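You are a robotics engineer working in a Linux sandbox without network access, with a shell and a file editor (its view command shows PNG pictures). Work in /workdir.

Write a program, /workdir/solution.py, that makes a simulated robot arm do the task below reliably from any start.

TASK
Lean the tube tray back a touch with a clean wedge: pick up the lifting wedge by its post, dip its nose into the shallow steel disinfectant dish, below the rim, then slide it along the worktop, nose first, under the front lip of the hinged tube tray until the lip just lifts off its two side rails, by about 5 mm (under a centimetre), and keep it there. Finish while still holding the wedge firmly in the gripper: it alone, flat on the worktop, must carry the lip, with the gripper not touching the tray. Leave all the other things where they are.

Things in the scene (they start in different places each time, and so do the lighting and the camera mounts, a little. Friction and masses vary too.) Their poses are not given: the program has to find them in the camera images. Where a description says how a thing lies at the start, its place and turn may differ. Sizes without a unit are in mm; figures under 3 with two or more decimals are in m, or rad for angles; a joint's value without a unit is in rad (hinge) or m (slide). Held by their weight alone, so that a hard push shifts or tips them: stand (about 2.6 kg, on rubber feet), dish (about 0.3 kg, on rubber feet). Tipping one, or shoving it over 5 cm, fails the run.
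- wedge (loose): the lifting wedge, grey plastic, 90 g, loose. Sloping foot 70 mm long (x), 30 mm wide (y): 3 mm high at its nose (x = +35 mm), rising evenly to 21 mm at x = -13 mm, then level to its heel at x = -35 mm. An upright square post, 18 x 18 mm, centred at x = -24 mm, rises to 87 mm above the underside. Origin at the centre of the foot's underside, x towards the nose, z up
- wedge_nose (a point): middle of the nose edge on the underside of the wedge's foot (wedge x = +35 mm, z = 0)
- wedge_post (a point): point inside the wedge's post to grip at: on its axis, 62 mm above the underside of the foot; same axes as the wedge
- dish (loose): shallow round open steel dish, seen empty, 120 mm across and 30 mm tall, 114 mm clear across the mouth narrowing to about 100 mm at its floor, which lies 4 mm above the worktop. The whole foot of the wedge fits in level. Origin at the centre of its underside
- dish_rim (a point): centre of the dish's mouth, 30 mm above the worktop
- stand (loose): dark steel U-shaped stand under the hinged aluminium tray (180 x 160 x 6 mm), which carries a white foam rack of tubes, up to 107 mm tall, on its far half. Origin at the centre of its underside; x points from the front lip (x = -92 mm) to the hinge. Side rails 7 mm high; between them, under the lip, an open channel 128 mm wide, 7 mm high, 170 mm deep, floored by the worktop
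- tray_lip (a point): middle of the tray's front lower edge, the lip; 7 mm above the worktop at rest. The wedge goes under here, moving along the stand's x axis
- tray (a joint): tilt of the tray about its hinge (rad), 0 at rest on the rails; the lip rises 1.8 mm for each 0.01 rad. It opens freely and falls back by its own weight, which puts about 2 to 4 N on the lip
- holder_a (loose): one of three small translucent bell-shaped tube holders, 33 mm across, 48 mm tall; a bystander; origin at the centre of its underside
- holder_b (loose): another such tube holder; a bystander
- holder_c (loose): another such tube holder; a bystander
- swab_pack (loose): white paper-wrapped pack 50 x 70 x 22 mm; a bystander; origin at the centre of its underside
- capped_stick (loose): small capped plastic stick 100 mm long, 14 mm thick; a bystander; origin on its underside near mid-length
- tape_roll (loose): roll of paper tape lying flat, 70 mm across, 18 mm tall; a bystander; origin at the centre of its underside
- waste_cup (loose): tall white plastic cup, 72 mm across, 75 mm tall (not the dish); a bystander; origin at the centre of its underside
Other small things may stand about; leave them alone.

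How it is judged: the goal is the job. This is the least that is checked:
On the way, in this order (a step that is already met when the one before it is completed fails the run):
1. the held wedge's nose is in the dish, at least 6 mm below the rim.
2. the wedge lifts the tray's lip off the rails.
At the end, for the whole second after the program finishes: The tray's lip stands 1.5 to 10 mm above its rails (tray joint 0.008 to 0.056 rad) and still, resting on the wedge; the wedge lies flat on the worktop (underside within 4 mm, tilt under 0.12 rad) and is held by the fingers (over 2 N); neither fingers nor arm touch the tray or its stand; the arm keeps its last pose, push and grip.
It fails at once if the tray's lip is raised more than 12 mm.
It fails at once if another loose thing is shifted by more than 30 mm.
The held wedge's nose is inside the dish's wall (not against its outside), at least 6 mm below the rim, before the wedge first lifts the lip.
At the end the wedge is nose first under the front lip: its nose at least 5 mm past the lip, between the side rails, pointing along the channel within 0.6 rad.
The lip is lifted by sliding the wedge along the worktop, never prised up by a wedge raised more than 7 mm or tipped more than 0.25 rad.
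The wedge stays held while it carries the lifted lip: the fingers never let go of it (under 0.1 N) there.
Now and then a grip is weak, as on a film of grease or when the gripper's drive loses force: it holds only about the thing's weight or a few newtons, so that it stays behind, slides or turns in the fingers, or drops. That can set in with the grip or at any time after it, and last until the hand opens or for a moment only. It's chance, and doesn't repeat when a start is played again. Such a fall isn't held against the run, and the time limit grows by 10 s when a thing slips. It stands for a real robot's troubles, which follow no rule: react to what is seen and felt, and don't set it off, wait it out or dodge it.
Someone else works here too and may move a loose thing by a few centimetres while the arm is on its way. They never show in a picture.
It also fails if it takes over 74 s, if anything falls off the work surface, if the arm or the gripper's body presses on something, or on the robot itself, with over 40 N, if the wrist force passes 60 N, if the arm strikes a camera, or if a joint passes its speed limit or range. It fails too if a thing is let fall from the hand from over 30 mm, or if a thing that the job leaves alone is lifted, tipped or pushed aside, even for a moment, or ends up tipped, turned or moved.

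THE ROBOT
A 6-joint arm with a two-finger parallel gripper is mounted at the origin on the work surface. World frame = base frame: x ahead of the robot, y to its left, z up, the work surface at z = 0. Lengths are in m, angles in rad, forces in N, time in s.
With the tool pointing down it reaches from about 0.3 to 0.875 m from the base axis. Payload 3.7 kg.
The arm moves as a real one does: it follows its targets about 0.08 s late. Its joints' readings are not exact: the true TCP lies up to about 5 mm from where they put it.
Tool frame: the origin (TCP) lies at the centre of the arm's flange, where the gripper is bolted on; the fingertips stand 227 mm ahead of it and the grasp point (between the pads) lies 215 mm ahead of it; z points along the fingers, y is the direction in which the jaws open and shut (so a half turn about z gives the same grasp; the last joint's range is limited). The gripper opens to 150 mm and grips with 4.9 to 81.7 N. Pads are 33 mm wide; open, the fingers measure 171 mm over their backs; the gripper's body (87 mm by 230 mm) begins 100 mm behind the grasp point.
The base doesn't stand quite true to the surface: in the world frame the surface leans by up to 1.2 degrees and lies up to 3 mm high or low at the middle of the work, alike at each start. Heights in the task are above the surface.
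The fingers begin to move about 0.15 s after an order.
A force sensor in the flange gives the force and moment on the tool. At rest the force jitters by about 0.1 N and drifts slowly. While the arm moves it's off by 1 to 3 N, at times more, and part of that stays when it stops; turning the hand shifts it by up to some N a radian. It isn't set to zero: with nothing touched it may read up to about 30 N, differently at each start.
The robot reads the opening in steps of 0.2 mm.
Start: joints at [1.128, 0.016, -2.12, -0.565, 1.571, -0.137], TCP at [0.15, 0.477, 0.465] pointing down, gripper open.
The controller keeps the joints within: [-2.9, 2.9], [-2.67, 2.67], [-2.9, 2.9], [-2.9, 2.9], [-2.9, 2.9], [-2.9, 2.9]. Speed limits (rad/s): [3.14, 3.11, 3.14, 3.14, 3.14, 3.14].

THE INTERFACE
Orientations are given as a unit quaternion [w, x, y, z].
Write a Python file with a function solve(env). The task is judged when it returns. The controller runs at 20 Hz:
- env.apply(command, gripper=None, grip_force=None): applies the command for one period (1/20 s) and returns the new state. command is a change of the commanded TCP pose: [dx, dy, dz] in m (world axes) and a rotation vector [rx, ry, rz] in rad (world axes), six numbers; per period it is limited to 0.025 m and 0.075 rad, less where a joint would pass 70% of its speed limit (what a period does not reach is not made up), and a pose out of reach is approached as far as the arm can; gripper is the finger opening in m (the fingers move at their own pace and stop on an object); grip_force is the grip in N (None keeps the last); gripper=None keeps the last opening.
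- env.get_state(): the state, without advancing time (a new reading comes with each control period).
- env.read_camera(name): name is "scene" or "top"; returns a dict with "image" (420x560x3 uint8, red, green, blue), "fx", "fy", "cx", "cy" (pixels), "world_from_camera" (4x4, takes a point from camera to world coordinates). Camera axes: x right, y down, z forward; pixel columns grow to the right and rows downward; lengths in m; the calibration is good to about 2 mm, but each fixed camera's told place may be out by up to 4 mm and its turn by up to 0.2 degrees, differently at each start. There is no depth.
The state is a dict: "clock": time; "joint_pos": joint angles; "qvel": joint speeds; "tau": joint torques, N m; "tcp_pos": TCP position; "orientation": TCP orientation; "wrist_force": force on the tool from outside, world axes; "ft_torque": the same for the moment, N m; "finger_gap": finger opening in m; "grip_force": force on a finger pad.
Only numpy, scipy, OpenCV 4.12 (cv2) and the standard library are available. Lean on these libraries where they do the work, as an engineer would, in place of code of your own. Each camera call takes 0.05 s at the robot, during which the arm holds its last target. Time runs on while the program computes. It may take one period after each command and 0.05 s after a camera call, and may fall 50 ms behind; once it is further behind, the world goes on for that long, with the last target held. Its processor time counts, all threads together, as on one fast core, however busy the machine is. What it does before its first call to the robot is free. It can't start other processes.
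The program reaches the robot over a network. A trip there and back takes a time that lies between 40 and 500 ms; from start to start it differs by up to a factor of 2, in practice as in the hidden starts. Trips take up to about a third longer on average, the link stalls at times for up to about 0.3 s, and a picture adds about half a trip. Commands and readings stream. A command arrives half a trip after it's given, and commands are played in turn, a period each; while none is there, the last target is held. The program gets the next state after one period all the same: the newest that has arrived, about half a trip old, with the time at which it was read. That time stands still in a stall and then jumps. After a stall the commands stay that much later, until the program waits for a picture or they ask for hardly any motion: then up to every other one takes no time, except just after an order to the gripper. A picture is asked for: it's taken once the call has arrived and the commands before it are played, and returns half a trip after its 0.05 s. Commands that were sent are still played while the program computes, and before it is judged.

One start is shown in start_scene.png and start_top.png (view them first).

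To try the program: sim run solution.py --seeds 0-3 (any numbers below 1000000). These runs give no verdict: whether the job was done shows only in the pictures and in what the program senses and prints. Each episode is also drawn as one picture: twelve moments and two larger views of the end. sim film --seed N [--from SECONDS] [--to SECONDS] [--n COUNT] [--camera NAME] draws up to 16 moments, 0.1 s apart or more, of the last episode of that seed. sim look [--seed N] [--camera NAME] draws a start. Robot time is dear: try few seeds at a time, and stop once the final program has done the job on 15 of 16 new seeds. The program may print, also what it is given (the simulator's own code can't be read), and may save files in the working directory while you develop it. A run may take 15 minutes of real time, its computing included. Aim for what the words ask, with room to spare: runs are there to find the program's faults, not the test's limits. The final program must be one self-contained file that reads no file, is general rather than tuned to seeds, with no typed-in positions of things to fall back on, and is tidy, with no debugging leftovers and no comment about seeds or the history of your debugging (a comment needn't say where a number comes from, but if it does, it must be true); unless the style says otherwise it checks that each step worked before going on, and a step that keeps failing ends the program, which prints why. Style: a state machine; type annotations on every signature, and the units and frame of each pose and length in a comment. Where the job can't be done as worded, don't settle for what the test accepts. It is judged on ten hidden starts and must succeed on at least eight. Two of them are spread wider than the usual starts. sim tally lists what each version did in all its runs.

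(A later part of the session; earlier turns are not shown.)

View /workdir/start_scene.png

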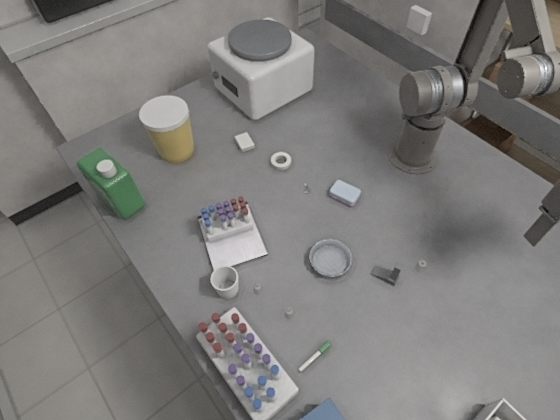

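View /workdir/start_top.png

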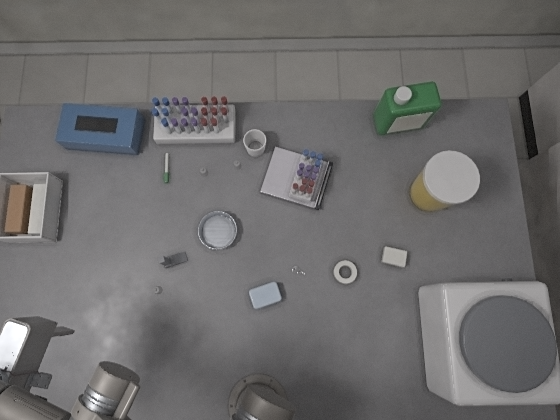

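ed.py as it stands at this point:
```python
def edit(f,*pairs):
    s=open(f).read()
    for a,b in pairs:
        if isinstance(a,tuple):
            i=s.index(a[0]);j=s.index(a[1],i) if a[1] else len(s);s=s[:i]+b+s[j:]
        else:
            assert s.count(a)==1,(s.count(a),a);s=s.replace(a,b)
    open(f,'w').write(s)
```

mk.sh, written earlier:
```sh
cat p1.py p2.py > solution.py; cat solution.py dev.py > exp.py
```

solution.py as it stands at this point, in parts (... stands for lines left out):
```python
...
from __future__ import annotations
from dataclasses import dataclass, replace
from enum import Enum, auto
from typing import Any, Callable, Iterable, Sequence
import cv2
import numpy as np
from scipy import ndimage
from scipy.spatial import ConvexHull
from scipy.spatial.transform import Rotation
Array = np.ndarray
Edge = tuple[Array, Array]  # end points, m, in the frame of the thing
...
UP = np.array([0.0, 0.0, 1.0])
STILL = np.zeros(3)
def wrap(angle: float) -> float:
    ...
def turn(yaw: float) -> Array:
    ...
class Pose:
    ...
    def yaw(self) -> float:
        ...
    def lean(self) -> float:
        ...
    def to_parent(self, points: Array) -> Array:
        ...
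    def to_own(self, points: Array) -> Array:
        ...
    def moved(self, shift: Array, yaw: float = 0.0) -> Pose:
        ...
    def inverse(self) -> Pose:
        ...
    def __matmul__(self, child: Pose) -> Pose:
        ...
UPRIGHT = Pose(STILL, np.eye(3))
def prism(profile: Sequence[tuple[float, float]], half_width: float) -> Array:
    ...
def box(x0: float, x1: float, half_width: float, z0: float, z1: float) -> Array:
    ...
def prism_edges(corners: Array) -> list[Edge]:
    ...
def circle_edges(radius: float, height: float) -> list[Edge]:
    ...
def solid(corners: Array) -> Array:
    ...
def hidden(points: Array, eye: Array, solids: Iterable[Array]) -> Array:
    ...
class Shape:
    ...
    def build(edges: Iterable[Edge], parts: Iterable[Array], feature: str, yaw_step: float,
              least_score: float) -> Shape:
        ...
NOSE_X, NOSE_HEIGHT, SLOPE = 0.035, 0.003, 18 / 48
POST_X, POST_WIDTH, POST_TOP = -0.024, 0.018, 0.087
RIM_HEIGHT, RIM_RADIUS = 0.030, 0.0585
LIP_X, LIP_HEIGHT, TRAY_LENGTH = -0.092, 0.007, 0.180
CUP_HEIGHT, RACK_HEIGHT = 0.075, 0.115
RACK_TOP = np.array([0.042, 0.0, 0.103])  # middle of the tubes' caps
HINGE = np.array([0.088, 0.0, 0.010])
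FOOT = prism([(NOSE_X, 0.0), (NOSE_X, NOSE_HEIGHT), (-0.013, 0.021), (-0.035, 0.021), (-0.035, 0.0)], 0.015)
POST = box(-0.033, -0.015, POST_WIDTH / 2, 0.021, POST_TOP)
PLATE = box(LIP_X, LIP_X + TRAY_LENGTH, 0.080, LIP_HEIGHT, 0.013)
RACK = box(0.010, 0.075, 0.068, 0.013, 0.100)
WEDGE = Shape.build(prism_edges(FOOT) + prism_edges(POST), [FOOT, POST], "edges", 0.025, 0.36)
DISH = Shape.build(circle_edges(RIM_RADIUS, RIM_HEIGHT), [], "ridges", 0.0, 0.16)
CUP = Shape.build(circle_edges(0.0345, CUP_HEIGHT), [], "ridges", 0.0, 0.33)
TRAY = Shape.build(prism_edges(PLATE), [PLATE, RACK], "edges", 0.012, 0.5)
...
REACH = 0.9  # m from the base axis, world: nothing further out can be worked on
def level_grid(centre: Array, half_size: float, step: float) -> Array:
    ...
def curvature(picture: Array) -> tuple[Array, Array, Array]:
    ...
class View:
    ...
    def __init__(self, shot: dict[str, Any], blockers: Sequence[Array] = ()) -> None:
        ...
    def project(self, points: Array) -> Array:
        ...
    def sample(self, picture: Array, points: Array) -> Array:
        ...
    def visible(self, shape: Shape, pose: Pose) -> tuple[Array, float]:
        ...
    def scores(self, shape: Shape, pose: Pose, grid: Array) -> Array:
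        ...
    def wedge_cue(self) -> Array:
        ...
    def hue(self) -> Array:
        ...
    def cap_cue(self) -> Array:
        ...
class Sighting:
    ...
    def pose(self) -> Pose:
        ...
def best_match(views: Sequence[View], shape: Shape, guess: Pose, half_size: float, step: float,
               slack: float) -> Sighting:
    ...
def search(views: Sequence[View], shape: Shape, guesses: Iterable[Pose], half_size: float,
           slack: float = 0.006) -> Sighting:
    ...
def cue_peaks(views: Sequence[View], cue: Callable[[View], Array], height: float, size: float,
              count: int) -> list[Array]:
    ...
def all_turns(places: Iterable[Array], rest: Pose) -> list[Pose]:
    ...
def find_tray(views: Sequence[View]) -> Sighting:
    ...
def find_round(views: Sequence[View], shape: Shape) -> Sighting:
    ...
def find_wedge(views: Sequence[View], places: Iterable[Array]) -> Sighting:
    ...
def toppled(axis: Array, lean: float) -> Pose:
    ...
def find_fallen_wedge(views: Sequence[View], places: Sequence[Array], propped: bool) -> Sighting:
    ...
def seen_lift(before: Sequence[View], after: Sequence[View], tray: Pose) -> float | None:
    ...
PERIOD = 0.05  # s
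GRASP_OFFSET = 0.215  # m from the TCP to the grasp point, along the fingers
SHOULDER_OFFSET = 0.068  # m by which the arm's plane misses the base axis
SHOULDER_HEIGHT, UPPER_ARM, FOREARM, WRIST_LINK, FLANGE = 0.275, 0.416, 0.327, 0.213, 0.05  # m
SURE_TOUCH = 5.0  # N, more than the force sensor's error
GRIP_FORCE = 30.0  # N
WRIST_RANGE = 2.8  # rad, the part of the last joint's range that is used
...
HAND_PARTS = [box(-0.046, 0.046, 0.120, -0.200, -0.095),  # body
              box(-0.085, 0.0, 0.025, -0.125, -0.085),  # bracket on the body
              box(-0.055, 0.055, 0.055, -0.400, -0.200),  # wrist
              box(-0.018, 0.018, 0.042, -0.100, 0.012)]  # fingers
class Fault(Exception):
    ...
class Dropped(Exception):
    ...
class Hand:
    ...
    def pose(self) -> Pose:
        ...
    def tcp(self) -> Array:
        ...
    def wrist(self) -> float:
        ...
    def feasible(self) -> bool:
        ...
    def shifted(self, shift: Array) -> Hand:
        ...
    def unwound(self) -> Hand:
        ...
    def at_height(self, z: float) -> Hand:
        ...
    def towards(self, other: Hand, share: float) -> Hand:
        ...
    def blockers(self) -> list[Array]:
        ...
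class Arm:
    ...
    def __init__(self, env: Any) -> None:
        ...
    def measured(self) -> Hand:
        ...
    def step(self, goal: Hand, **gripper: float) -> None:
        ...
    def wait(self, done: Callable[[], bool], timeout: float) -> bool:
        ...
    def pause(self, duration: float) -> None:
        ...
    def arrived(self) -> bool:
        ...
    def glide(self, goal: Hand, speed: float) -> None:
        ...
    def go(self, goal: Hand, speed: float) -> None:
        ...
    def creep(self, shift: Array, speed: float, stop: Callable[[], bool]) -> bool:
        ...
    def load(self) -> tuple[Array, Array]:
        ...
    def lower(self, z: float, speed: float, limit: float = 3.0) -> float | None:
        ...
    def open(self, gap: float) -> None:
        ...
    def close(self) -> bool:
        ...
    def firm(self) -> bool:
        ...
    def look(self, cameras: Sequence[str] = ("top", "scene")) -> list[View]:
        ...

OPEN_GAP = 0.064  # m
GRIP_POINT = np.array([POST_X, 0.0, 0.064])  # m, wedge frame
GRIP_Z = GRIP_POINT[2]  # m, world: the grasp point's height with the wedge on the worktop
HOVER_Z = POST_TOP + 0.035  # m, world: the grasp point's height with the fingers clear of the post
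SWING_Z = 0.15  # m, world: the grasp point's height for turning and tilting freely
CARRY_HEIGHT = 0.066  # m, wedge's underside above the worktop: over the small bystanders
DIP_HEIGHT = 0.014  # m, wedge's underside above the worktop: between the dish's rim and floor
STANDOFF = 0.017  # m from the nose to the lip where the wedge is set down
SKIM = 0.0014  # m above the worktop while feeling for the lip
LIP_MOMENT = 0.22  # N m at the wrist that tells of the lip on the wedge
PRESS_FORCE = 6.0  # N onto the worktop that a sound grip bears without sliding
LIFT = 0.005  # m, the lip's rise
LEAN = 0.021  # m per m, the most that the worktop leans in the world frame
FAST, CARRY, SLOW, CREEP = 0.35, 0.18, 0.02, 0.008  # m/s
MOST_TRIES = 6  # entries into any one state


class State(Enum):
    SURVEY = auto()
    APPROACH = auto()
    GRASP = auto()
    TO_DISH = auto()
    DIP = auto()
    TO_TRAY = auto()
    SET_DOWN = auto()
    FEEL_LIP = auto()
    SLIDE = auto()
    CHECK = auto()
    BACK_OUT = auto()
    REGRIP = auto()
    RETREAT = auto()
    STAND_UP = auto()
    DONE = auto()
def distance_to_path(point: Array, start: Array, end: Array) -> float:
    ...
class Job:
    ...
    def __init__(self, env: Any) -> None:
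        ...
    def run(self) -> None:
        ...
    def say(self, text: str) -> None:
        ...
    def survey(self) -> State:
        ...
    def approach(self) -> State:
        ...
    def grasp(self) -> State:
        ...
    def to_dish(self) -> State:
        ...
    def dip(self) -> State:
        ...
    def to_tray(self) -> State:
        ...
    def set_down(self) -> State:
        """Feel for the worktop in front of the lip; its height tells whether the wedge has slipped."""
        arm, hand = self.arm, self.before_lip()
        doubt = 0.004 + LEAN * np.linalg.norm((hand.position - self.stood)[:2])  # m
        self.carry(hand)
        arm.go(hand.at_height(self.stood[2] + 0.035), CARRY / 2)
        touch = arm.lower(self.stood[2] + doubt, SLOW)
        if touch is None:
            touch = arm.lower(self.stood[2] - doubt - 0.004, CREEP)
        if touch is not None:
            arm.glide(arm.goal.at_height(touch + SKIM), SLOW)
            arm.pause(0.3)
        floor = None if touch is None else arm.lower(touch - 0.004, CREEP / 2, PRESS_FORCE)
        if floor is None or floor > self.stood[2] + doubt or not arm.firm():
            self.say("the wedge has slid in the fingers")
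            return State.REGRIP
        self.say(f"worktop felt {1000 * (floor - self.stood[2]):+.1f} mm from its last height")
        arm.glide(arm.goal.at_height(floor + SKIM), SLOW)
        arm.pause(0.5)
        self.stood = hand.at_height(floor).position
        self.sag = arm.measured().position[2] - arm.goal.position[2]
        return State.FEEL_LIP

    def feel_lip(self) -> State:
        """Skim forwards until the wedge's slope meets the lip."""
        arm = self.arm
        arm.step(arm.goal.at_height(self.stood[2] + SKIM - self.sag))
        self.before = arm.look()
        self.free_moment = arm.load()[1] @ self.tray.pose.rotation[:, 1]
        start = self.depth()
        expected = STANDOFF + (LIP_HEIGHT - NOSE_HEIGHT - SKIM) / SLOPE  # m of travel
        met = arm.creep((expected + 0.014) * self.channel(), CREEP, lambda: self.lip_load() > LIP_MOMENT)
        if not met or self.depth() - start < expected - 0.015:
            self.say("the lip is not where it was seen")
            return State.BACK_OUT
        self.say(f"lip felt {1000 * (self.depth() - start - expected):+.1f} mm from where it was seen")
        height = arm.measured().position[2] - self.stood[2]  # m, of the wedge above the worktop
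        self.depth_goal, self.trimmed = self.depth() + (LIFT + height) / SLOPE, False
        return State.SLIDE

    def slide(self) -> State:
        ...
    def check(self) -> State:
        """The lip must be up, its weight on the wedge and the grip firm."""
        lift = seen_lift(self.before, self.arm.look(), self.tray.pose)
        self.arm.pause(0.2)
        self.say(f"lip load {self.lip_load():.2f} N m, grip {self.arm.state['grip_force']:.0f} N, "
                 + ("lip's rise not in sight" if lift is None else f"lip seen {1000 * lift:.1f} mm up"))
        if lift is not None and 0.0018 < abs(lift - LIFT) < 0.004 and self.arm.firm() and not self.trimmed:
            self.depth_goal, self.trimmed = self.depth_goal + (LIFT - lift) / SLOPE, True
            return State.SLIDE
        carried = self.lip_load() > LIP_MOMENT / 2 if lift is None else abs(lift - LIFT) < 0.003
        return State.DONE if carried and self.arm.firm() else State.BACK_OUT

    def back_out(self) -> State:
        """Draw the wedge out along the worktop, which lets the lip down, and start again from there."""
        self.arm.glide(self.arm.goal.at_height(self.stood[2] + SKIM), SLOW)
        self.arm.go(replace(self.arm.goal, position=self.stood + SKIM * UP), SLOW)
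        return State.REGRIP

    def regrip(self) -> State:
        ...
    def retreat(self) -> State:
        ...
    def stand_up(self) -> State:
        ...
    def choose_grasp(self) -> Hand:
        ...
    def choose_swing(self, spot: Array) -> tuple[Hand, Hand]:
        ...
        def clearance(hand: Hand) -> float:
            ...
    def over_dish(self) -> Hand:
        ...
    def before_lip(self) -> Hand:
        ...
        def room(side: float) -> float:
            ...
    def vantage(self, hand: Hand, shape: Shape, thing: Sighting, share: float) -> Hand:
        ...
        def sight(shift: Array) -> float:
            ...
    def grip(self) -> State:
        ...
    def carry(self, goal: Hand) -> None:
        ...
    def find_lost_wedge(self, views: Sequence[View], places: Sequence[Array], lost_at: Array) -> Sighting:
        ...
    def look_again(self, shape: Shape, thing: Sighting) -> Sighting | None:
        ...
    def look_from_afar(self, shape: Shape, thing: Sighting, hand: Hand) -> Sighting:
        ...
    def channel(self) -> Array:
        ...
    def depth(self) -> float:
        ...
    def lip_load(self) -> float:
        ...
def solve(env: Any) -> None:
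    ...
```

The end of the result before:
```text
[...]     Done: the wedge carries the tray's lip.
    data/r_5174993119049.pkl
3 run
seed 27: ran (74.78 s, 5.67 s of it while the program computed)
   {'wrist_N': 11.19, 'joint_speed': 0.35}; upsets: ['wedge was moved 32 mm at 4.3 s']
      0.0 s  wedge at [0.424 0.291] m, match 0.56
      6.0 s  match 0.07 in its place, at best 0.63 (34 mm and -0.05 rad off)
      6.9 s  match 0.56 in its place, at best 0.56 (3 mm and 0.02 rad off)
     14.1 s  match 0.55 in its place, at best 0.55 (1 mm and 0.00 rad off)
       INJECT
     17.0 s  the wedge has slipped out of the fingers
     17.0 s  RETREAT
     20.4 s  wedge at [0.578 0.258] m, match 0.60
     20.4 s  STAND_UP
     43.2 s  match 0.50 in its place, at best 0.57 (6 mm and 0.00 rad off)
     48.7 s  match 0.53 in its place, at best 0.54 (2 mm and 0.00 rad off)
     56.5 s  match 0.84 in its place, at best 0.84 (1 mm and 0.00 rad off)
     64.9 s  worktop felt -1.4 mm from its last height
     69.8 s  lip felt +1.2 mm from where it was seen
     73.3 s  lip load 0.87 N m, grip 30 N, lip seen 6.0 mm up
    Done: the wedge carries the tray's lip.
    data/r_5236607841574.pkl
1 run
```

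```bash
cd /workdir; python3 - <<'E'
import pickle,numpy as np
from scipy.spatial.transform import Rotation as R
np.set_printoptions(precision=2,suppress=True)
log,_=pickle.load(open('data/r_5175061934640.pkl','rb'))
for s in [s for s in log if 21<s['clock']<48][::14]:
    r=R.from_quat(np.roll(s['orientation'],-1));print(round(s['clock'],1),(s['tcp_pos']+r.apply([0,0,.215]))*100,r.as_euler('ZYX')[:2],s['joint_pos'],round(s['finger_gap']*1000))
E
ls -t pics | head -4
```

```bash
cd /workdir; cp $(ls -t pics/film_*_27.png | head -1) z.png
```

View /workdir/z.png

```text
21.0 [39.23 29.78 21.86] [ 0.59 -0.  ] [ 0.51  0.05 -2.2  -0.69  1.57 -0.08] 64
24.3 [28.08 41.37 25.04] [ 0.87 -0.  ] [ 0.84  0.02 -2.12 -0.57  1.57 -0.03] 64
25.0 [34.82 31.86 22.15] [ 0.6 -0. ] [ 0.6  -0.   -2.25 -0.68  1.57 -0.01] 64
25.7 [48.16 12.97 16.38] [0.07 0.  ] [ 0.13  0.19 -2.28 -0.89  1.57  0.05] 64
26.4 [51.61  8.7  14.25] [-0.05 -0.14] [ 0.04  0.32 -2.38 -1.27  1.56  0.09] 64
27.1 [51.6   8.7  10.79] [-0.05 -0.34] [ 0.05  0.61 -2.55 -1.93  1.54  0.1 ] 64
27.8 [51.39  8.68  4.59] [-0.05 -0.33] [ 0.05  0.87 -2.54 -2.16  1.54  0.1 ] 64
28.5 [51.39  8.66  4.11] [-0.05 -0.33] [ 0.05  0.89 -2.54 -2.18  1.54  0.1 ] 64
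29.2 [51.38  8.65  3.09] [-0.05 -0.33] [ 0.05  0.93 -2.53 -2.21  1.54  0.1 ] 64
29.9 [51.38  8.65  2.14] [-0.05 -0.33] [ 0.05  0.96 -2.52 -2.24  1.54  0.1 ] 64
30.6 [51.4   8.65  1.37] [-0.05 -0.33] [ 0.05  0.99 -2.51 -2.27  1.54  0.1 ] 64
31.3 [51.37  8.65  1.48] [-0.05 -0.33] [ 0.05  0.99 -2.51 -2.26  1.54  0.1 ] 64
32.0 [51.39  8.66  1.7 ] [-0.05 -0.33] [ 0.05  0.98 -2.52 -2.25  1.54  0.1 ] 18
32.7 [51.09  8.64  4.27] [-0.05 -0.31] [ 0.05  0.86 -2.54 -2.14  1.54  0.1 ] 18
33.4 [51.03  8.65 14.43] [-0.05 -0.27] [ 0.05  0.39 -2.5  -1.6   1.54  0.1 ] 18
34.1 [51.28  8.64 14.85] [-0.04  0.  ] [ 0.04  0.26 -2.24 -0.93  1.57  0.08] 18
34.8 [53.97  7.99 15.04] [ 0.59 -0.  ] [ 0.02  0.31 -2.16 -0.9   1.57 -0.56] 18
35.5 [55.69  7.44 15.01] [1.   0.01] [ 0.02  0.34 -2.11 -0.86  1.56 -0.98] 18
36.2 [55.78  7.52 15.08] [1.   0.47] [ 0.17  0.45 -1.76 -0.3   1.23 -0.77] 18
36.9 [55.77  7.51 15.08] [1.   0.98] [ 0.27  0.74 -1.23  0.44  0.99 -0.46] 18
37.6 [55.77  7.5  14.88] [1.  1.3] [ 0.3   1.04 -0.73  1.03  0.91 -0.22] 18
38.3 [55.75  7.52  8.41] [1.  1.3] [ 0.3   1.1  -0.8   0.89  0.91 -0.22] 18
39.0 [55.81  7.54  8.09] [0.99 1.3 ] [ 0.3   1.11 -0.81  0.88  0.91 -0.22] 18
39.7 [55.77  7.53  7.25] [1.  1.3] [ 0.3   1.12 -0.81  0.87  0.91 -0.22] 18
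40.4 [55.77  7.53  6.39] [1.  1.3] [ 0.3   1.13 -0.82  0.85  0.91 -0.22] 18
41.1 [55.78  7.53  5.63] [1.  1.3] [ 0.3   1.13 -0.82  0.84  0.91 -0.22] 18
41.8 [55.8   7.52  5.63] [1.  1.3] [ 0.3   1.13 -0.82  0.84  0.91 -0.22] 18
42.5 [55.77  7.53  5.63] [1.  1.3] [ 0.3   1.13 -0.82  0.84  0.91 -0.22] 64
43.2 [55.8   7.55 12.27] [0.99 1.3 ] [ 0.3   1.06 -0.77  0.97  0.91 -0.22] 64
43.9 [55.74  7.58 14.84] [1.01 1.18] [ 0.3   0.91 -0.95  0.79  0.93 -0.32] 64
44.6 [55.7   7.58 15.02] [1.   0.67] [ 0.22  0.54 -1.58 -0.04  1.12 -0.66] 64
45.3 [55.71  7.59 15.03] [1.   0.17] [ 0.08  0.36 -2.   -0.68  1.44 -0.91] 64
46.0 [52.98  7.34 12.28] [1. 0.] [ 0.01  0.35 -2.22 -1.    1.57 -0.99] 64
47.0 [53.12  7.28 12.3 ] [ 1. -0.] [ 0.01  0.36 -2.22 -1.01  1.57 -0.99] 64
47.7 [55.63  7.27 11.28] [ 1. -0.] [ 0.01  0.42 -2.16 -1.01  1.57 -0.99] 64
film_54_27.png
film_53_31.png
film_53_30.png
film_53_29.png
```

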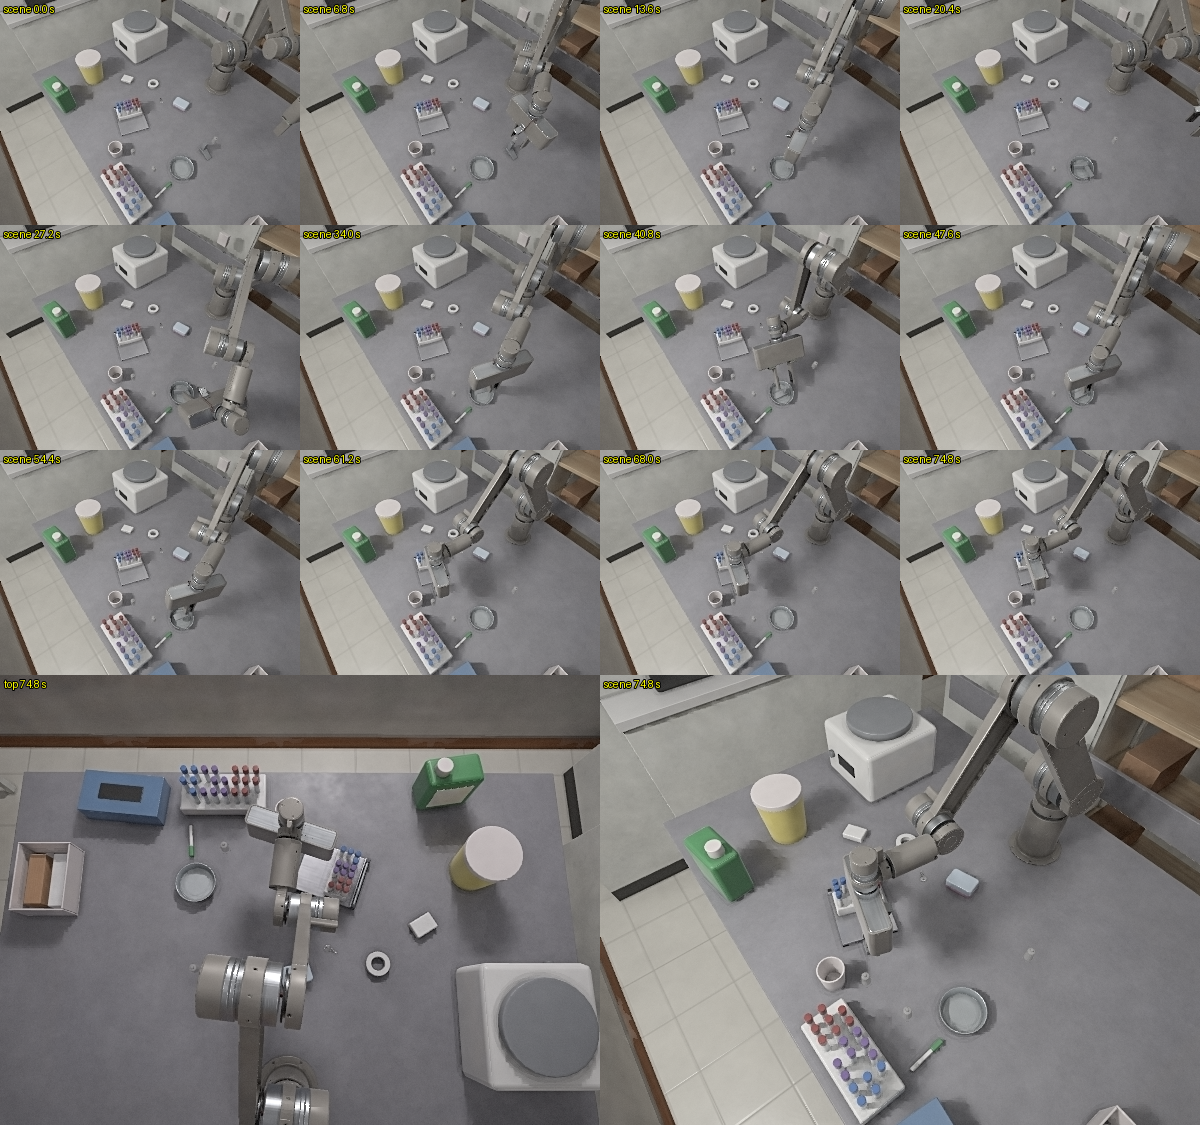

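```bash
cd /workdir; python3 - <<'E'
from ed import edit
edit('p2.py',
("DIP_HEIGHT = 0.014","DIP_HEIGHT = 0.011"),
("        self.arm.glide(self.arm.goal.at_height(self.stood[2] + SKIM), SLOW)\n",""),
("        arm.glide(arm.goal.at_height(floor + SKIM), SLOW)\n        arm.pause(0.5)\n","        arm.glide(arm.goal.at_height(floor + SKIM), SLOW)\n"),
("        self.sag = arm.measured().position[2] - arm.goal.position[2]\n        return State.FEEL_LIP","        return State.FEEL_LIP"),
("        arm.step(arm.goal.at_height(self.stood[2] + SKIM - self.sag))\n",""),
("        start = self.depth()\n","        self.sag = arm.measured().position[2] - arm.goal.position[2]\n        arm.step(arm.goal.shifted(-self.sag * UP))\n        start = self.depth()\n"),
("MOST_TRIES = 6","LAST_RETRY = 56.0  # s, too late to draw the wedge out and slide it in again\nMOST_TRIES = 6"),
("        return State.DONE if carried and self.arm.firm() else State.BACK_OUT\n",'''        if carried and self.arm.firm():
            return State.DONE
        if self.arm.state["clock"] > LAST_RETRY:
            raise Fault("the lift or the grip is not right, and no time is left to try again")
        return State.BACK_OUT
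'''))
E
sh mk.sh; awk 'length>120{print FILENAME": "FNR}' solution.py; sed -n '/^# -* arm/,$p' solution.py
```

```text
# ----------------------------------------------------------------------------------- arm

PERIOD = 0.05  # s
GRASP_OFFSET = 0.215  # m from the TCP to the grasp point, along the fingers
SHOULDER_OFFSET = 0.068  # m by which the arm's plane misses the base axis
SHOULDER_HEIGHT, UPPER_ARM, FOREARM, WRIST_LINK, FLANGE = 0.275, 0.416, 0.327, 0.213, 0.05  # m
SURE_TOUCH = 5.0  # N, more than the force sensor's error
GRIP_FORCE = 30.0  # N
WRIST_RANGE = 2.8  # rad, the part of the last joint's range that is used
# The hand as it blocks the cameras' view; m, tool axes, origin at the grasp point.
HAND_PARTS = [box(-0.046, 0.046, 0.120, -0.200, -0.095),  # body
              box(-0.085, 0.0, 0.025, -0.125, -0.085),  # bracket on the body
              box(-0.055, 0.055, 0.055, -0.400, -0.200),  # wrist
              box(-0.018, 0.018, 0.042, -0.100, 0.012)]  # fingers


class Fault(Exception):
    """The job cannot go on."""


class Dropped(Exception):
    """The wedge has left the fingers."""


@dataclass(frozen=True)
class Hand:
    """A pose of the hand."""

    position: Array  # grasp point, m, world
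    yaw: float  # heading of the tool's x axis, rad, world; not wrapped, so it fixes the last joint
    tilt: float = 0.0  # rad about the jaws' axis, 0 when pointing down

    @property
    def pose(self) -> Pose:
        return Pose(self.position, Rotation.from_euler("ZYX", [self.yaw, self.tilt, np.pi]).as_matrix())

    @property
    def tcp(self) -> Array:
        """The flange's centre; m, world."""
        return self.pose.to_parent(-GRASP_OFFSET * UP)

    @property
    def wrist(self) -> float:
        """The last joint's angle (rad) with the tool pointing down."""
        x, y, _ = self.position
        return float(np.arctan2(y, x) - np.arcsin(SHOULDER_OFFSET / np.hypot(x, y)) - self.yaw)

    def feasible(self) -> bool:
        """Whether the arm can take this pose with room to spare at its joints and above the worktop."""
        x_axis, y_axis, z_axis = self.pose.rotation.T
        centre = self.tcp - FLANGE * z_axis  # of the last two joints; m, world
        radius = np.hypot(*centre[:2])
        if radius < 0.3:
            return False
        plane = turn(np.arctan2(centre[1], centre[0]) - np.arcsin(SHOULDER_OFFSET / radius))
        link = np.cross(z_axis, plane[:, 1])
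        link /= np.linalg.norm(link)
        out, _, up = (centre - WRIST_LINK * link - SHOULDER_HEIGHT * UP) @ plane  # m, shoulder to fourth joint
        last = -np.arctan2(link @ y_axis, link @ x_axis)  # rad, last joint
        return bool(out > 0.15 and up > -0.12 and 0.2 < np.hypot(out, up) < UPPER_ARM + FOREARM - 0.02
                    and link[2] < 0.5 and abs(last) < WRIST_RANGE and abs(last - self.wrist) < 1.2
                    and abs(self.wrist) < WRIST_RANGE)

    def shifted(self, shift: Array) -> Hand:
        """Moved by `shift`; m, world."""
        return replace(self, position=self.position + shift)

    def unwound(self) -> Hand:
        """The same pose with the last joint within half a turn of its middle."""
        return replace(self, yaw=self.yaw + self.wrist - wrap(self.wrist))

    def at_height(self, z: float) -> Hand:
        """With the grasp point at `z`; m, world."""
        return self.shifted((z - self.position[2]) * UP)

    def towards(self, other: Hand, share: float) -> Hand:
        return Hand(self.position + share * (other.position - self.position),
                    self.yaw + share * (other.yaw - self.yaw), self.tilt + share * (other.tilt - self.tilt))

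    def blockers(self) -> list[Array]:
        """The hand's parts as solids; m, world."""
        pose = self.pose
        return [solid(pose.to_parent(part)) for part in HAND_PARTS]


class Arm:
    """Motion, gripper and sensing over the delayed link."""

    def __init__(self, env: Any) -> None:
        self.env = env
        self.state = env.get_state()
        self.holding = False  # while set, empty fingers raise Dropped
        self.goal = Hand(STILL, self.state["joint_pos"][0] - self.state["joint_pos"][5])
        self.goal = self.measured()  # the commanded pose

    def measured(self) -> Hand:
        """The newest pose that has been reported."""
        rotation = Rotation.from_quat(np.roll(self.state["orientation"], -1))
        yaw, tilt, _ = rotation.as_euler("ZYX")
        position = self.state["tcp_pos"] + rotation.apply(GRASP_OFFSET * UP)
        return Hand(position, self.goal.yaw + wrap(yaw - self.goal.yaw), tilt)

    def step(self, goal: Hand, **gripper: float) -> None:
        """Command a pose for one period."""
        spin = Rotation.from_matrix(goal.pose.rotation @ self.goal.pose.rotation.T).as_rotvec()
        self.state = self.env.apply(np.concatenate([goal.tcp - self.goal.tcp, spin]), **gripper)
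        self.goal = goal
        if self.holding and self.state["finger_gap"] < POST_WIDTH / 2:
            self.holding = False
            raise Dropped

    def wait(self, done: Callable[[], bool], timeout: float) -> bool:
        """Hold the pose until a condition is met; False after `timeout` s."""
        end = self.state["clock"] + timeout
        while not done() and self.state["clock"] < end:
            self.step(self.goal)
        return done()

    def pause(self, duration: float) -> None:
        self.wait(lambda: False, duration)

    def arrived(self) -> bool:
        now = self.measured()
        return bool(np.linalg.norm(now.position - self.goal.position) < 0.002
                    and abs(now.yaw - self.goal.yaw) < 0.01 and np.abs(self.state["qvel"]).max() < 0.03)

    def glide(self, goal: Hand, speed: float) -> None:
        """Send a smooth straight move that peaks at `speed` (m/s), without waiting for the arm."""
        start = self.goal
        length = max(np.linalg.norm(goal.position - start.position), np.linalg.norm(goal.tcp - start.tcp))
        angle = max(abs(goal.yaw - start.yaw), abs(goal.wrist - start.wrist), 1.5 * abs(goal.tilt - start.tilt))
        cruise = max(1, int(np.ceil(max(length / speed, angle / 1.1) / PERIOD)))
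        pace = np.convolve(np.ones(cruise), np.hanning(min(cruise, 8) + 2)[1:-1])
        for share in np.cumsum(pace) / pace.sum():
            self.step(start.towards(goal, share))

    def go(self, goal: Hand, speed: float) -> None:
        """Move through free space and check the arrival; make up what the controller left out."""
        for _ in range(2):
            self.glide(goal, speed)
            if self.wait(self.arrived, 1.6):
                return
            self.goal = self.measured()
        raise Fault(f"the arm cannot reach {goal.position.round(3)} m")

    def creep(self, shift: Array, speed: float, stop: Callable[[], bool]) -> bool:
        """Move by `shift` (m, world) until `stop` or an obstacle; whether it was cut short.

        The command never gets far ahead of the last report, so a late link cannot drive the hand
        deep into an obstacle.
        """
        start, length = self.goal, float(np.linalg.norm(shift))
        direction = shift / length
        most_lead = max(0.0035, 0.35 * speed)  # m
        sent, sent_at = 0.0, self.state["clock"]  # m, s
        while not stop():
            short = length - (self.measured().position - start.position) @ direction  # m
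            stuck = self.state["clock"] - sent_at > 1.2
            if stuck or (sent >= length and short < 0.001):
                return bool(short > 0.002)
            if sent < length and sent - (length - short) < most_lead:
                sent, sent_at = min(sent + speed * PERIOD, length), self.state["clock"]
            self.step(start.shifted(sent * direction))
        return True

    def load(self) -> tuple[Array, Array]:
        """Mean force (N) and moment (N m) on the resting tool, with the sensor's offset; world axes."""
        readings = {}
        while len(readings) < 4:
            self.step(self.goal)
            readings[self.state["clock"]] = self.state["wrist_force"], self.state["ft_torque"]
        force, moment = np.mean(list(readings.values()), axis=0)
        return force, moment

    def lower(self, z: float, speed: float, limit: float = 3.0) -> float | None:
        """Lower the grasp point to `z` (m, world); on a touch of `limit` N ease off and give its height.

        The moving sensor is off by a few newtons, so a touch counts only if the force goes on
        rising while the arm stops.
        """
        for _ in range(4):
            free = self.load()[0][2]
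            if not self.creep((z - self.goal.position[2]) * UP, speed,
                              lambda: self.state["wrist_force"][2] - free > limit):
                return None
            readings = [(self.measured().position[2], self.state["wrist_force"][2] - free)]
            eased, end = self.goal.at_height(readings[0][0]), self.state["clock"] + 0.6
            while self.state["clock"] < end:
                self.step(eased)
                readings.append((self.measured().position[2], self.state["wrist_force"][2] - free))
            heights, forces = np.transpose(readings)
            if forces.max() > SURE_TOUCH:
                return float(heights.min())
            if self.goal.position[2] < z + 0.001:
                return None
        raise Fault("the hand is held up by something that it cannot feel")

    def open(self, gap: float) -> None:
        """Set the fingers `gap` m apart."""
        self.holding = False
        self.step(self.goal, gripper=gap)
        if not self.wait(lambda: abs(self.state["finger_gap"] - gap) < 0.003, 2.5):
            raise Fault("the fingers do not open")

    def close(self) -> bool:
        """Grip; whether the fingers hold the post firmly."""
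        self.step(self.goal, gripper=0.0, grip_force=GRIP_FORCE)
        self.wait(lambda: self.state["finger_gap"] < POST_WIDTH + 0.002, 1.8)
        self.pause(0.35)
        self.holding = self.firm()
        return self.holding

    def firm(self) -> bool:
        """Whether the fingers sit squarely on the post with their full force."""
        return bool(abs(self.state["finger_gap"] - POST_WIDTH) < 0.002
                    and self.state["grip_force"] > 0.85 * GRIP_FORCE)

    def look(self, cameras: Sequence[str] = ("top", "scene")) -> list[View]:
        shots = [self.env.read_camera(name) for name in cameras]
        return [View(shot, self.goal.blockers()) for shot in shots]


# ----------------------------------------------------------------------------------- job

OPEN_GAP = 0.064  # m
GRIP_POINT = np.array([POST_X, 0.0, 0.064])  # m, wedge frame
GRIP_Z = GRIP_POINT[2]  # m, world: the grasp point's height with the wedge on the worktop
HOVER_Z = POST_TOP + 0.035  # m, world: the grasp point's height with the fingers clear of the post
SWING_Z = 0.15  # m, world: the grasp point's height for turning and tilting freely
CARRY_HEIGHT = 0.066  # m, wedge's underside above the worktop: over the small bystanders
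DIP_HEIGHT = 0.011  # m, wedge's underside above the worktop: between the dish's rim and floor
STANDOFF = 0.017  # m from the nose to the lip where the wedge is set down
SKIM = 0.0014  # m above the worktop while feeling for the lip
LIP_MOMENT = 0.22  # N m at the wrist that tells of the lip on the wedge
PRESS_FORCE = 6.0  # N onto the worktop that a sound grip bears without sliding
LIFT = 0.005  # m, the lip's rise
LEAN = 0.021  # m per m, the most that the worktop leans in the world frame
FAST, CARRY, SLOW, CREEP = 0.35, 0.18, 0.02, 0.008  # m/s
LAST_RETRY = 56.0  # s, too late to draw the wedge out and slide it in again
MOST_TRIES = 6  # entries into any one state


class State(Enum):
    SURVEY = auto()
    APPROACH = auto()
    GRASP = auto()
    TO_DISH = auto()
    DIP = auto()
    TO_TRAY = auto()
    SET_DOWN = auto()
    FEEL_LIP = auto()
    SLIDE = auto()
    CHECK = auto()
    BACK_OUT = auto()
    REGRIP = auto()
    RETREAT = auto()
    STAND_UP = auto()
    DONE = auto()


def distance_to_path(point: Array, start: Array, end: Array) -> float:
    """Level distance from a point to a straight path; m, world."""
    along, offset = (end - start)[:2], (point - start)[:2]
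    share = np.clip(offset @ along / (along @ along + 1e-12), 0.0, 1.0)
    return float(np.linalg.norm(offset - share * along))


class Job:
    """The state machine: each state has a method of its name, which returns the next state."""

    wedge: Sighting
    dish: Sighting
    tray: Sighting
    cup: Sighting
    scene: View  # the last picture of the scene camera
    grip_turn: float  # rad, the hand's yaw less the wedge's
    tray_yaw: float  # rad, world: the hand's yaw at the tray
    stood: Array  # m, world: the grasp point when the held wedge last stood on the worktop
    sag: float  # m, the grasp point's reported height less its commanded height, near the lip
    trimmed: bool  # whether the lift has been corrected by sight
    before: list[View]  # pictures with the lip on its rails
    free_moment: float  # N m about the lip's direction, without the lip's load
    depth_goal: float  # m along the channel, world origin: where the grasp point is to end

    def __init__(self, env: Any) -> None:
        self.arm = Arm(env)
        self.home = self.arm.goal
        self.dipped = False
        self.bumped = False  # whether the last dip was cut short by a touch
        self.lost_at: Array | None = None  # m, world: where on the worktop the wedge was lost

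    def run(self) -> None:
        state, tries = State.SURVEY, dict.fromkeys(State, 0)
        while state is not State.DONE:
            tries[state] += 1
            if tries[state] > MOST_TRIES:
                raise Fault(f"step {state.name} keeps failing")
            self.say(state.name)
            try:
                state = getattr(self, state.name.lower())()
            except Dropped:
                self.say("the wedge has slipped out of the fingers")
                state = State.RETREAT

    def say(self, text: str) -> None:
        print(f"{self.arm.state['clock']:5.1f} s  {text}")

    # -- states

    def survey(self) -> State:
        """Find everything with the arm out of the way."""
        views = self.arm.look()
        self.scene = views[-1]
        places = cue_peaks(views, View.wedge_cue, 0.02, 0.03, 8)
        if self.lost_at is None:
            self.tray, self.dish, self.cup = find_tray(views), find_round(views, DISH), find_round(views, CUP)
            self.wedge = find_wedge(views, places)
        else:
            self.wedge = self.find_lost_wedge(views, places, self.lost_at)
        for name, shape, sighting in (("tray", TRAY, self.tray), ("dish", DISH, self.dish),
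                                      ("wedge", WEDGE, self.wedge)):
            self.say(f"{name} at {sighting.pose.position[:2].round(3)} m, match {sighting.score:.2f}")
            if sighting.score < shape.least_score:
                self.say(f"the {name} is not found")
                return State.SURVEY
        return State.STAND_UP if self.wedge.pose.lean > 0.1 else State.APPROACH
< truncated lines 327-395 >
...rktop felt {1000 * (floor - self.stood[2]):+.1f} mm from its last height")
        arm.glide(arm.goal.at_height(floor + SKIM), SLOW)
        self.stood = hand.at_height(floor).position
        return State.FEEL_LIP

    def feel_lip(self) -> State:
        """Skim forwards until the wedge's slope meets the lip."""
        arm = self.arm
        self.before = arm.look()
        self.free_moment = arm.load()[1] @ self.tray.pose.rotation[:, 1]
        self.sag = arm.measured().position[2] - arm.goal.position[2]
        arm.step(arm.goal.shifted(-self.sag * UP))
        start = self.depth()
        expected = STANDOFF + (LIP_HEIGHT - NOSE_HEIGHT - SKIM) / SLOPE  # m of travel
        met = arm.creep((expected + 0.014) * self.channel(), CREEP, lambda: self.lip_load() > LIP_MOMENT)
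        if not met or self.depth() - start < expected - 0.015:
            self.say("the lip is not where it was seen")
            return State.BACK_OUT
        self.say(f"lip felt {1000 * (self.depth() - start - expected):+.1f} mm from where it was seen")
        height = arm.measured().position[2] - self.stood[2]  # m, of the wedge above the worktop
        self.depth_goal, self.trimmed = self.depth() + (LIFT + height) / SLOPE, False
        return State.SLIDE

    def slide(self) -> State:
        """Put the wedge flat on the worktop and slide it on until the lip is up."""
        arm = self.arm
        arm.step(arm.goal.at_height(self.stood[2] - self.sag))
        arm.pause(0.6)
        free = arm.load()[0]
        travel = self.depth_goal - arm.goal.position @ self.channel()  # m
        if arm.creep(travel * self.channel(), CREEP,
                     lambda: np.linalg.norm(arm.state["wrist_force"] - free) > 12.0):
            self.say("the wedge is blocked")
            return State.BACK_OUT
        return State.CHECK

    def check(self) -> State:
        """The lip must be up, its weight on the wedge and the grip firm."""
        lift = seen_lift(self.before, self.arm.look(), self.tray.pose)
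        self.arm.pause(0.2)
        self.say(f"lip load {self.lip_load():.2f} N m, grip {self.arm.state['grip_force']:.0f} N, "
                 + ("lip's rise not in sight" if lift is None else f"lip seen {1000 * lift:.1f} mm up"))
        if lift is not None and 0.0018 < abs(lift - LIFT) < 0.004 and self.arm.firm() and not self.trimmed:
            self.depth_goal, self.trimmed = self.depth_goal + (LIFT - lift) / SLOPE, True
            return State.SLIDE
        carried = self.lip_load() > LIP_MOMENT / 2 if lift is None else abs(lift - LIFT) < 0.003
        if carried and self.arm.firm():
            return State.DONE
        if self.arm.state["clock"] > LAST_RETRY:
            raise Fault("the lift or the grip is not right, and no time is left to try again")
        return State.BACK_OUT

    def back_out(self) -> State:
        """Draw the wedge out along the worktop, which lets the lip down, and start again from there."""
        self.arm.go(replace(self.arm.goal, position=self.stood + SKIM * UP), SLOW)
        return State.REGRIP

    def regrip(self) -> State:
        """Let the standing wedge settle, and take it afresh at the proper height."""
        self.arm.open(0.034)
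        self.arm.go(self.arm.goal.at_height(GRIP_Z), CARRY / 2)
        return self.grip()

    def retreat(self) -> State:
        """Clear the cameras' view to look for the wedge again."""
        arm = self.arm
        self.lost_at = arm.measured().position * [1, 1, 0]
        arm.open(OPEN_GAP)
        arm.glide(arm.goal.at_height(max(arm.goal.position[2], SWING_Z)), FAST / 2)
        arm.glide(replace(arm.goal, tilt=0.0), FAST)
        bearing = np.arctan2(self.lost_at[1], self.lost_at[0]) + 0.9  # rad, world
        swing = min(bearing - np.arctan2(self.home.position[1], self.home.position[0]), 0.0)
        aside = Hand(turn(swing) @ self.home.position, arm.goal.yaw)
        arm.go(replace(aside, yaw=aside.yaw + aside.wrist - arm.goal.wrist), FAST)
        return State.SURVEY

    def stand_up(self) -> State:
        """Take the fallen wedge with the hand tilted one way, and set it down tilted the other way."""
        arm, fallen = self.arm, self.wedge.pose
        by_dish = np.linalg.norm((fallen.position - self.dish.pose.position)[:2]) < 0.11
        spot = self.dish.pose.position if by_dish else fallen.position * [1, 1, 0]  # m, world
        take, put = self.choose_swing(spot)
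        arm.glide(replace(take, tilt=0.0).at_height(SWING_Z), FAST)
        arm.glide(take.at_height(SWING_Z - 0.03), FAST)
        arm.go(take.shifted(0.032 * UP), CARRY)
        touch = arm.lower(take.position[2], 0.7 * SLOW)
        if touch is not None:
            arm.go(take.at_height(touch + 0.002), SLOW)
        if not arm.close():
            self.say("the fallen wedge was missed")
            return State.RETREAT

        held = put.pose @ (arm.goal.pose.inverse() @ fallen)  # the wedge with the hand at `put`
        put = put.shifted(spot - held.position)
        for hand in (arm.goal, replace(take, tilt=0.0), replace(put, tilt=0.0), put):
            arm.glide(hand.at_height(SWING_Z), FAST)
        arm.go(put.shifted(0.02 * UP), CARRY)
        if arm.lower(put.position[2] - 0.02, 0.6 * SLOW) is None:
            self.say("no worktop felt: the wedge slides in the fingers")
        arm.open(OPEN_GAP)
        arm.glide(put.at_height(SWING_Z), CARRY)
        arm.glide(replace(arm.goal, tilt=0.0), FAST)
        self.wedge = Sighting([Pose(spot + pose.position - fallen.position, turn(held.yaw))
                               for pose in self.wedge.poses], self.wedge.score)
        return State.APPROACH

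    # -- poses

    def choose_grasp(self) -> Hand:
        """The grasp of the post that keeps the last joint in range here and at the tray.

        Jaws that close on the post's front and back are preferred: they take the lip's load
        by their shape, not by friction.
        """
        post = self.wedge.pose.to_parent(GRIP_POINT)
        front = self.tray.pose.to_parent(np.array([LIP_X - 0.06, 0.0, GRIP_Z]))  # m, world
        options = []
        for quarter in range(4):
            grip_turn = quarter * np.pi / 2
            here = Hand(post, self.wedge.pose.yaw + grip_turn).unwound()
            there = Hand(front, self.tray.pose.yaw + grip_turn).unwound()
            if max(abs(here.wrist), abs(there.wrist)) < WRIST_RANGE - 0.15:
                cost = abs(here.wrist - self.arm.goal.wrist) + abs(there.wrist - here.wrist)
                options.append((cost + (0.0 if quarter % 2 else 100.0), grip_turn, here, there))
        _, self.grip_turn, here, there = min(options, key=lambda option: option[0])
        self.tray_yaw = there.yaw
        return here

    def choose_swing(self, spot: Array) -> tuple[Hand, Hand]:
        """Poses to take the fallen wedge and to stand it on `spot` (m, world), as clear of things as can be."""
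        fallen = self.wedge.pose
        heading = np.arctan2(fallen.rotation[1, 2], fallen.rotation[0, 2])  # rad, world: foot to post's top
        tall = np.array([self.cup.pose.position + CUP_HEIGHT * UP, self.tray.pose.to_parent(RACK_TOP)])

        def clearance(hand: Hand) -> float:
            """Room (m) under and beside the hand's body."""
            if not (hand.feasible() and hand.at_height(SWING_Z).feasible()):
                return 0.0
            below = hand.pose.to_parent(np.vstack(HAND_PARTS[:-1]))[:, 2].min()
            body = hand.blockers()[0]
            return min(below, (tall @ body[:, :3].T + body[:, 3]).max(axis=1).min(), 0.065)

        options = []
        for side, yaw in ((1.0, heading), (-1.0, heading + np.pi)):
            for share in (0.2, 0.3, 0.4, 0.5, 0.6):
                take = Hand(fallen.to_parent(GRIP_POINT), yaw, side * share * fallen.lean).unwound()
                room = clearance(take.at_height(max(take.position[2], 0.02)))
                for spin in np.linspace(-np.pi, np.pi, 13) if room else []:
                    put = Hand(spot, take.yaw + spin, take.tilt - side * fallen.lean)
                    put = put.shifted(-(put.pose @ (take.pose.inverse() @ fallen)).position + spot)
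                    options.append((min(room, clearance(put)) - 0.002 * abs(spin), take, put))
        merit, take, put = max(options, key=lambda option: option[0], default=(0.0, None, None))
        if merit < 0.02:
            raise Fault("the fallen wedge cannot be stood up from where it lies")
        return take, put

    def over_dish(self) -> Hand:
        """The hand with the wedge's foot centred over the dish, part way through its turn to the tray."""
        now, last = self.arm.goal, self.before_lip()
        centre = Hand(self.dish.pose.position, now.yaw)
        done, left = (np.linalg.norm((h.position - centre.position)[:2]) for h in (now, last))
        share = done / (done + left) if done > 0.1 else 0.0
        yaw = centre.yaw + centre.wrist - (now.wrist + share * (last.wrist - now.wrist))
        return Hand(centre.position + turn(yaw - self.grip_turn) @ GRIP_POINT + CARRY_HEIGHT * UP, yaw)

    def before_lip(self) -> Hand:
        """The hand with the wedge above its starting place, moved aside if the dish or cup is close."""
        tray = self.tray.pose

        def room(side: float) -> float:
            heel = tray.to_parent(np.array([LIP_X - STANDOFF - 0.06, side, 0.0]))  # m, world
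            return min(np.linalg.norm(heel - self.dish.pose.position) - 0.06,
                       np.linalg.norm(heel - self.cup.pose.position) - 0.036, 0.04)

        side = max((0.0, 0.012, -0.012, 0.024, -0.024), key=room)  # m, tray frame
        origin = np.array([LIP_X - STANDOFF - NOSE_X, side, CARRY_HEIGHT])  # of the wedge; m, tray frame
        return Hand(tray.to_parent(origin + GRIP_POINT),
                    self.tray_yaw + wrap(tray.yaw + self.grip_turn - self.tray_yaw))

    def vantage(self, hand: Hand, shape: Shape, thing: Sighting, share: float) -> Hand:
        """The pose nearest to `hand` that leaves a share of the thing in the scene camera's sight."""
        pose = thing.poses[-1]
        points = pose.to_parent(shape.points[~hidden(shape.points, pose.to_own(self.scene.camera.position),
                                                     shape.solids)])
        blockers = hand.blockers()
        shifts = [STILL] + [turn(angle) @ [radius, 0.0, 0.0] for radius in (0.025, 0.05, 0.075, 0.1, 0.13)
                            for angle in np.linspace(0.0, 2 * np.pi, 8, endpoint=False)]  # m, world

        def sight(shift: Array) -> float:
            moved = hand.shifted(shift)
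            if shift.any() and not moved.feasible():
                return -1.0
            return min(share, 1 - hidden(points - shift, self.scene.camera.position - shift, blockers).mean())

        return hand.shifted(max(shifts, key=sight))

    # -- actions and readings

    def grip(self) -> State:
        """Close on the post of the standing wedge, and go on with what is left to do."""
        if not self.arm.close():
            self.say(f"poor grip: gap {1000 * self.arm.state['finger_gap']:.0f} mm, "
                     f"{self.arm.state['grip_force']:.0f} N")
            on_post = abs(self.arm.state["finger_gap"] - POST_WIDTH) < 0.002
            return State.REGRIP if on_post else State.RETREAT
        self.stood = self.arm.measured().position
        return State.TO_TRAY if self.dipped else State.TO_DISH

    def carry(self, goal: Hand) -> None:
        """Take the wedge level to above `goal`, no higher than the things on the way demand."""
        arm = self.arm
        rack = self.tray.pose.to_parent(RACK_TOP)
        height = CARRY_HEIGHT
        for centre, radius, top in ((self.cup.pose.position, 0.036, CUP_HEIGHT), (rack, 0.075, RACK_HEIGHT)):
            if distance_to_path(centre, arm.goal.position, goal.position) < radius + 0.085:
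                height = max(height, top + 0.018)
        if self.cup.score < CUP.least_score:
            height = max(height, CUP_HEIGHT + 0.018)
        if arm.goal.position[2] < GRIP_Z + height - 0.002:
            arm.glide(arm.goal.at_height(GRIP_Z + height), 0.7 * CARRY)
        arm.go(goal.at_height(arm.goal.position[2]), CARRY)

    def find_lost_wedge(self, views: Sequence[View], places: Sequence[Array], lost_at: Array) -> Sighting:
        """The wedge, standing or fallen, near where it was lost; m, world."""
        near = [lost_at] + [place for place in places if np.linalg.norm(place - lost_at) < 0.16][:2]
        standing = find_wedge(views, near)
        if standing.score > 0.55:
            return standing
        propped = bool(np.linalg.norm(lost_at - self.dish.pose.position) < 0.12)
        return max(standing, find_fallen_wedge(views, near[:2], propped), key=lambda sighting: sighting.score)

    def look_again(self, shape: Shape, thing: Sighting) -> Sighting | None:
        """The same sighting if the thing has stayed, a new one if it was moved, None if it is not seen."""
        self.scene, = self.arm.look(["scene"])
        old = thing.poses[-1]
        yaws = np.linspace(-0.6, 0.6, 9) if shape.yaw_step else [0.0]
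        found = search([self.scene], shape, [old.moved(STILL, yaw) for yaw in yaws], 0.07, 0.0)
        shift, yaw = found.pose.position - old.position, wrap(found.pose.yaw - old.yaw)
        stayed = best_match([self.scene], shape, old, 0.003, 0.0005, 0.0).score
        self.say(f"match {stayed:.2f} in its place, at best {found.score:.2f} "
                 f"({1000 * np.linalg.norm(shift):.0f} mm and {yaw:.2f} rad off)")
        if found.score < shape.least_score:
            return None
        if stayed > 0.85 * found.score or (np.linalg.norm(shift) < 0.005 and abs(yaw) < 0.15):
            return thing
        return Sighting([pose.moved(shift, yaw) for pose in thing.poses], found.score)

    def look_from_afar(self, shape: Shape, thing: Sighting, hand: Hand) -> Sighting:
        """Look for the thing again with the hand well out of the line of sight."""
        self.carry(self.vantage(hand, shape, thing, 1.0))
        found = self.look_again(shape, thing)
        if found is None:
            raise Fault("a thing that was seen before is gone")
        return found

    def channel(self) -> Array:
        """Direction into the channel under the lip; world axes."""
        return self.tray.pose.rotation[:, 0]

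    def depth(self) -> float:
        """The grasp point's reported place along the channel; m from the world origin."""
        return float(self.arm.measured().position @ self.channel())

    def lip_load(self) -> float:
        """Moment (N m) at the wrist from what resists the wedge's advance."""
        return float(self.arm.state["ft_torque"] @ self.tray.pose.rotation[:, 1] - self.free_moment)


def solve(env: Any) -> None:
    try:
        Job(env).run()
        print("Done: the wedge carries the tray's lip.")
    except Fault as fault:
        print(f"Stopped: {fault}.")
```

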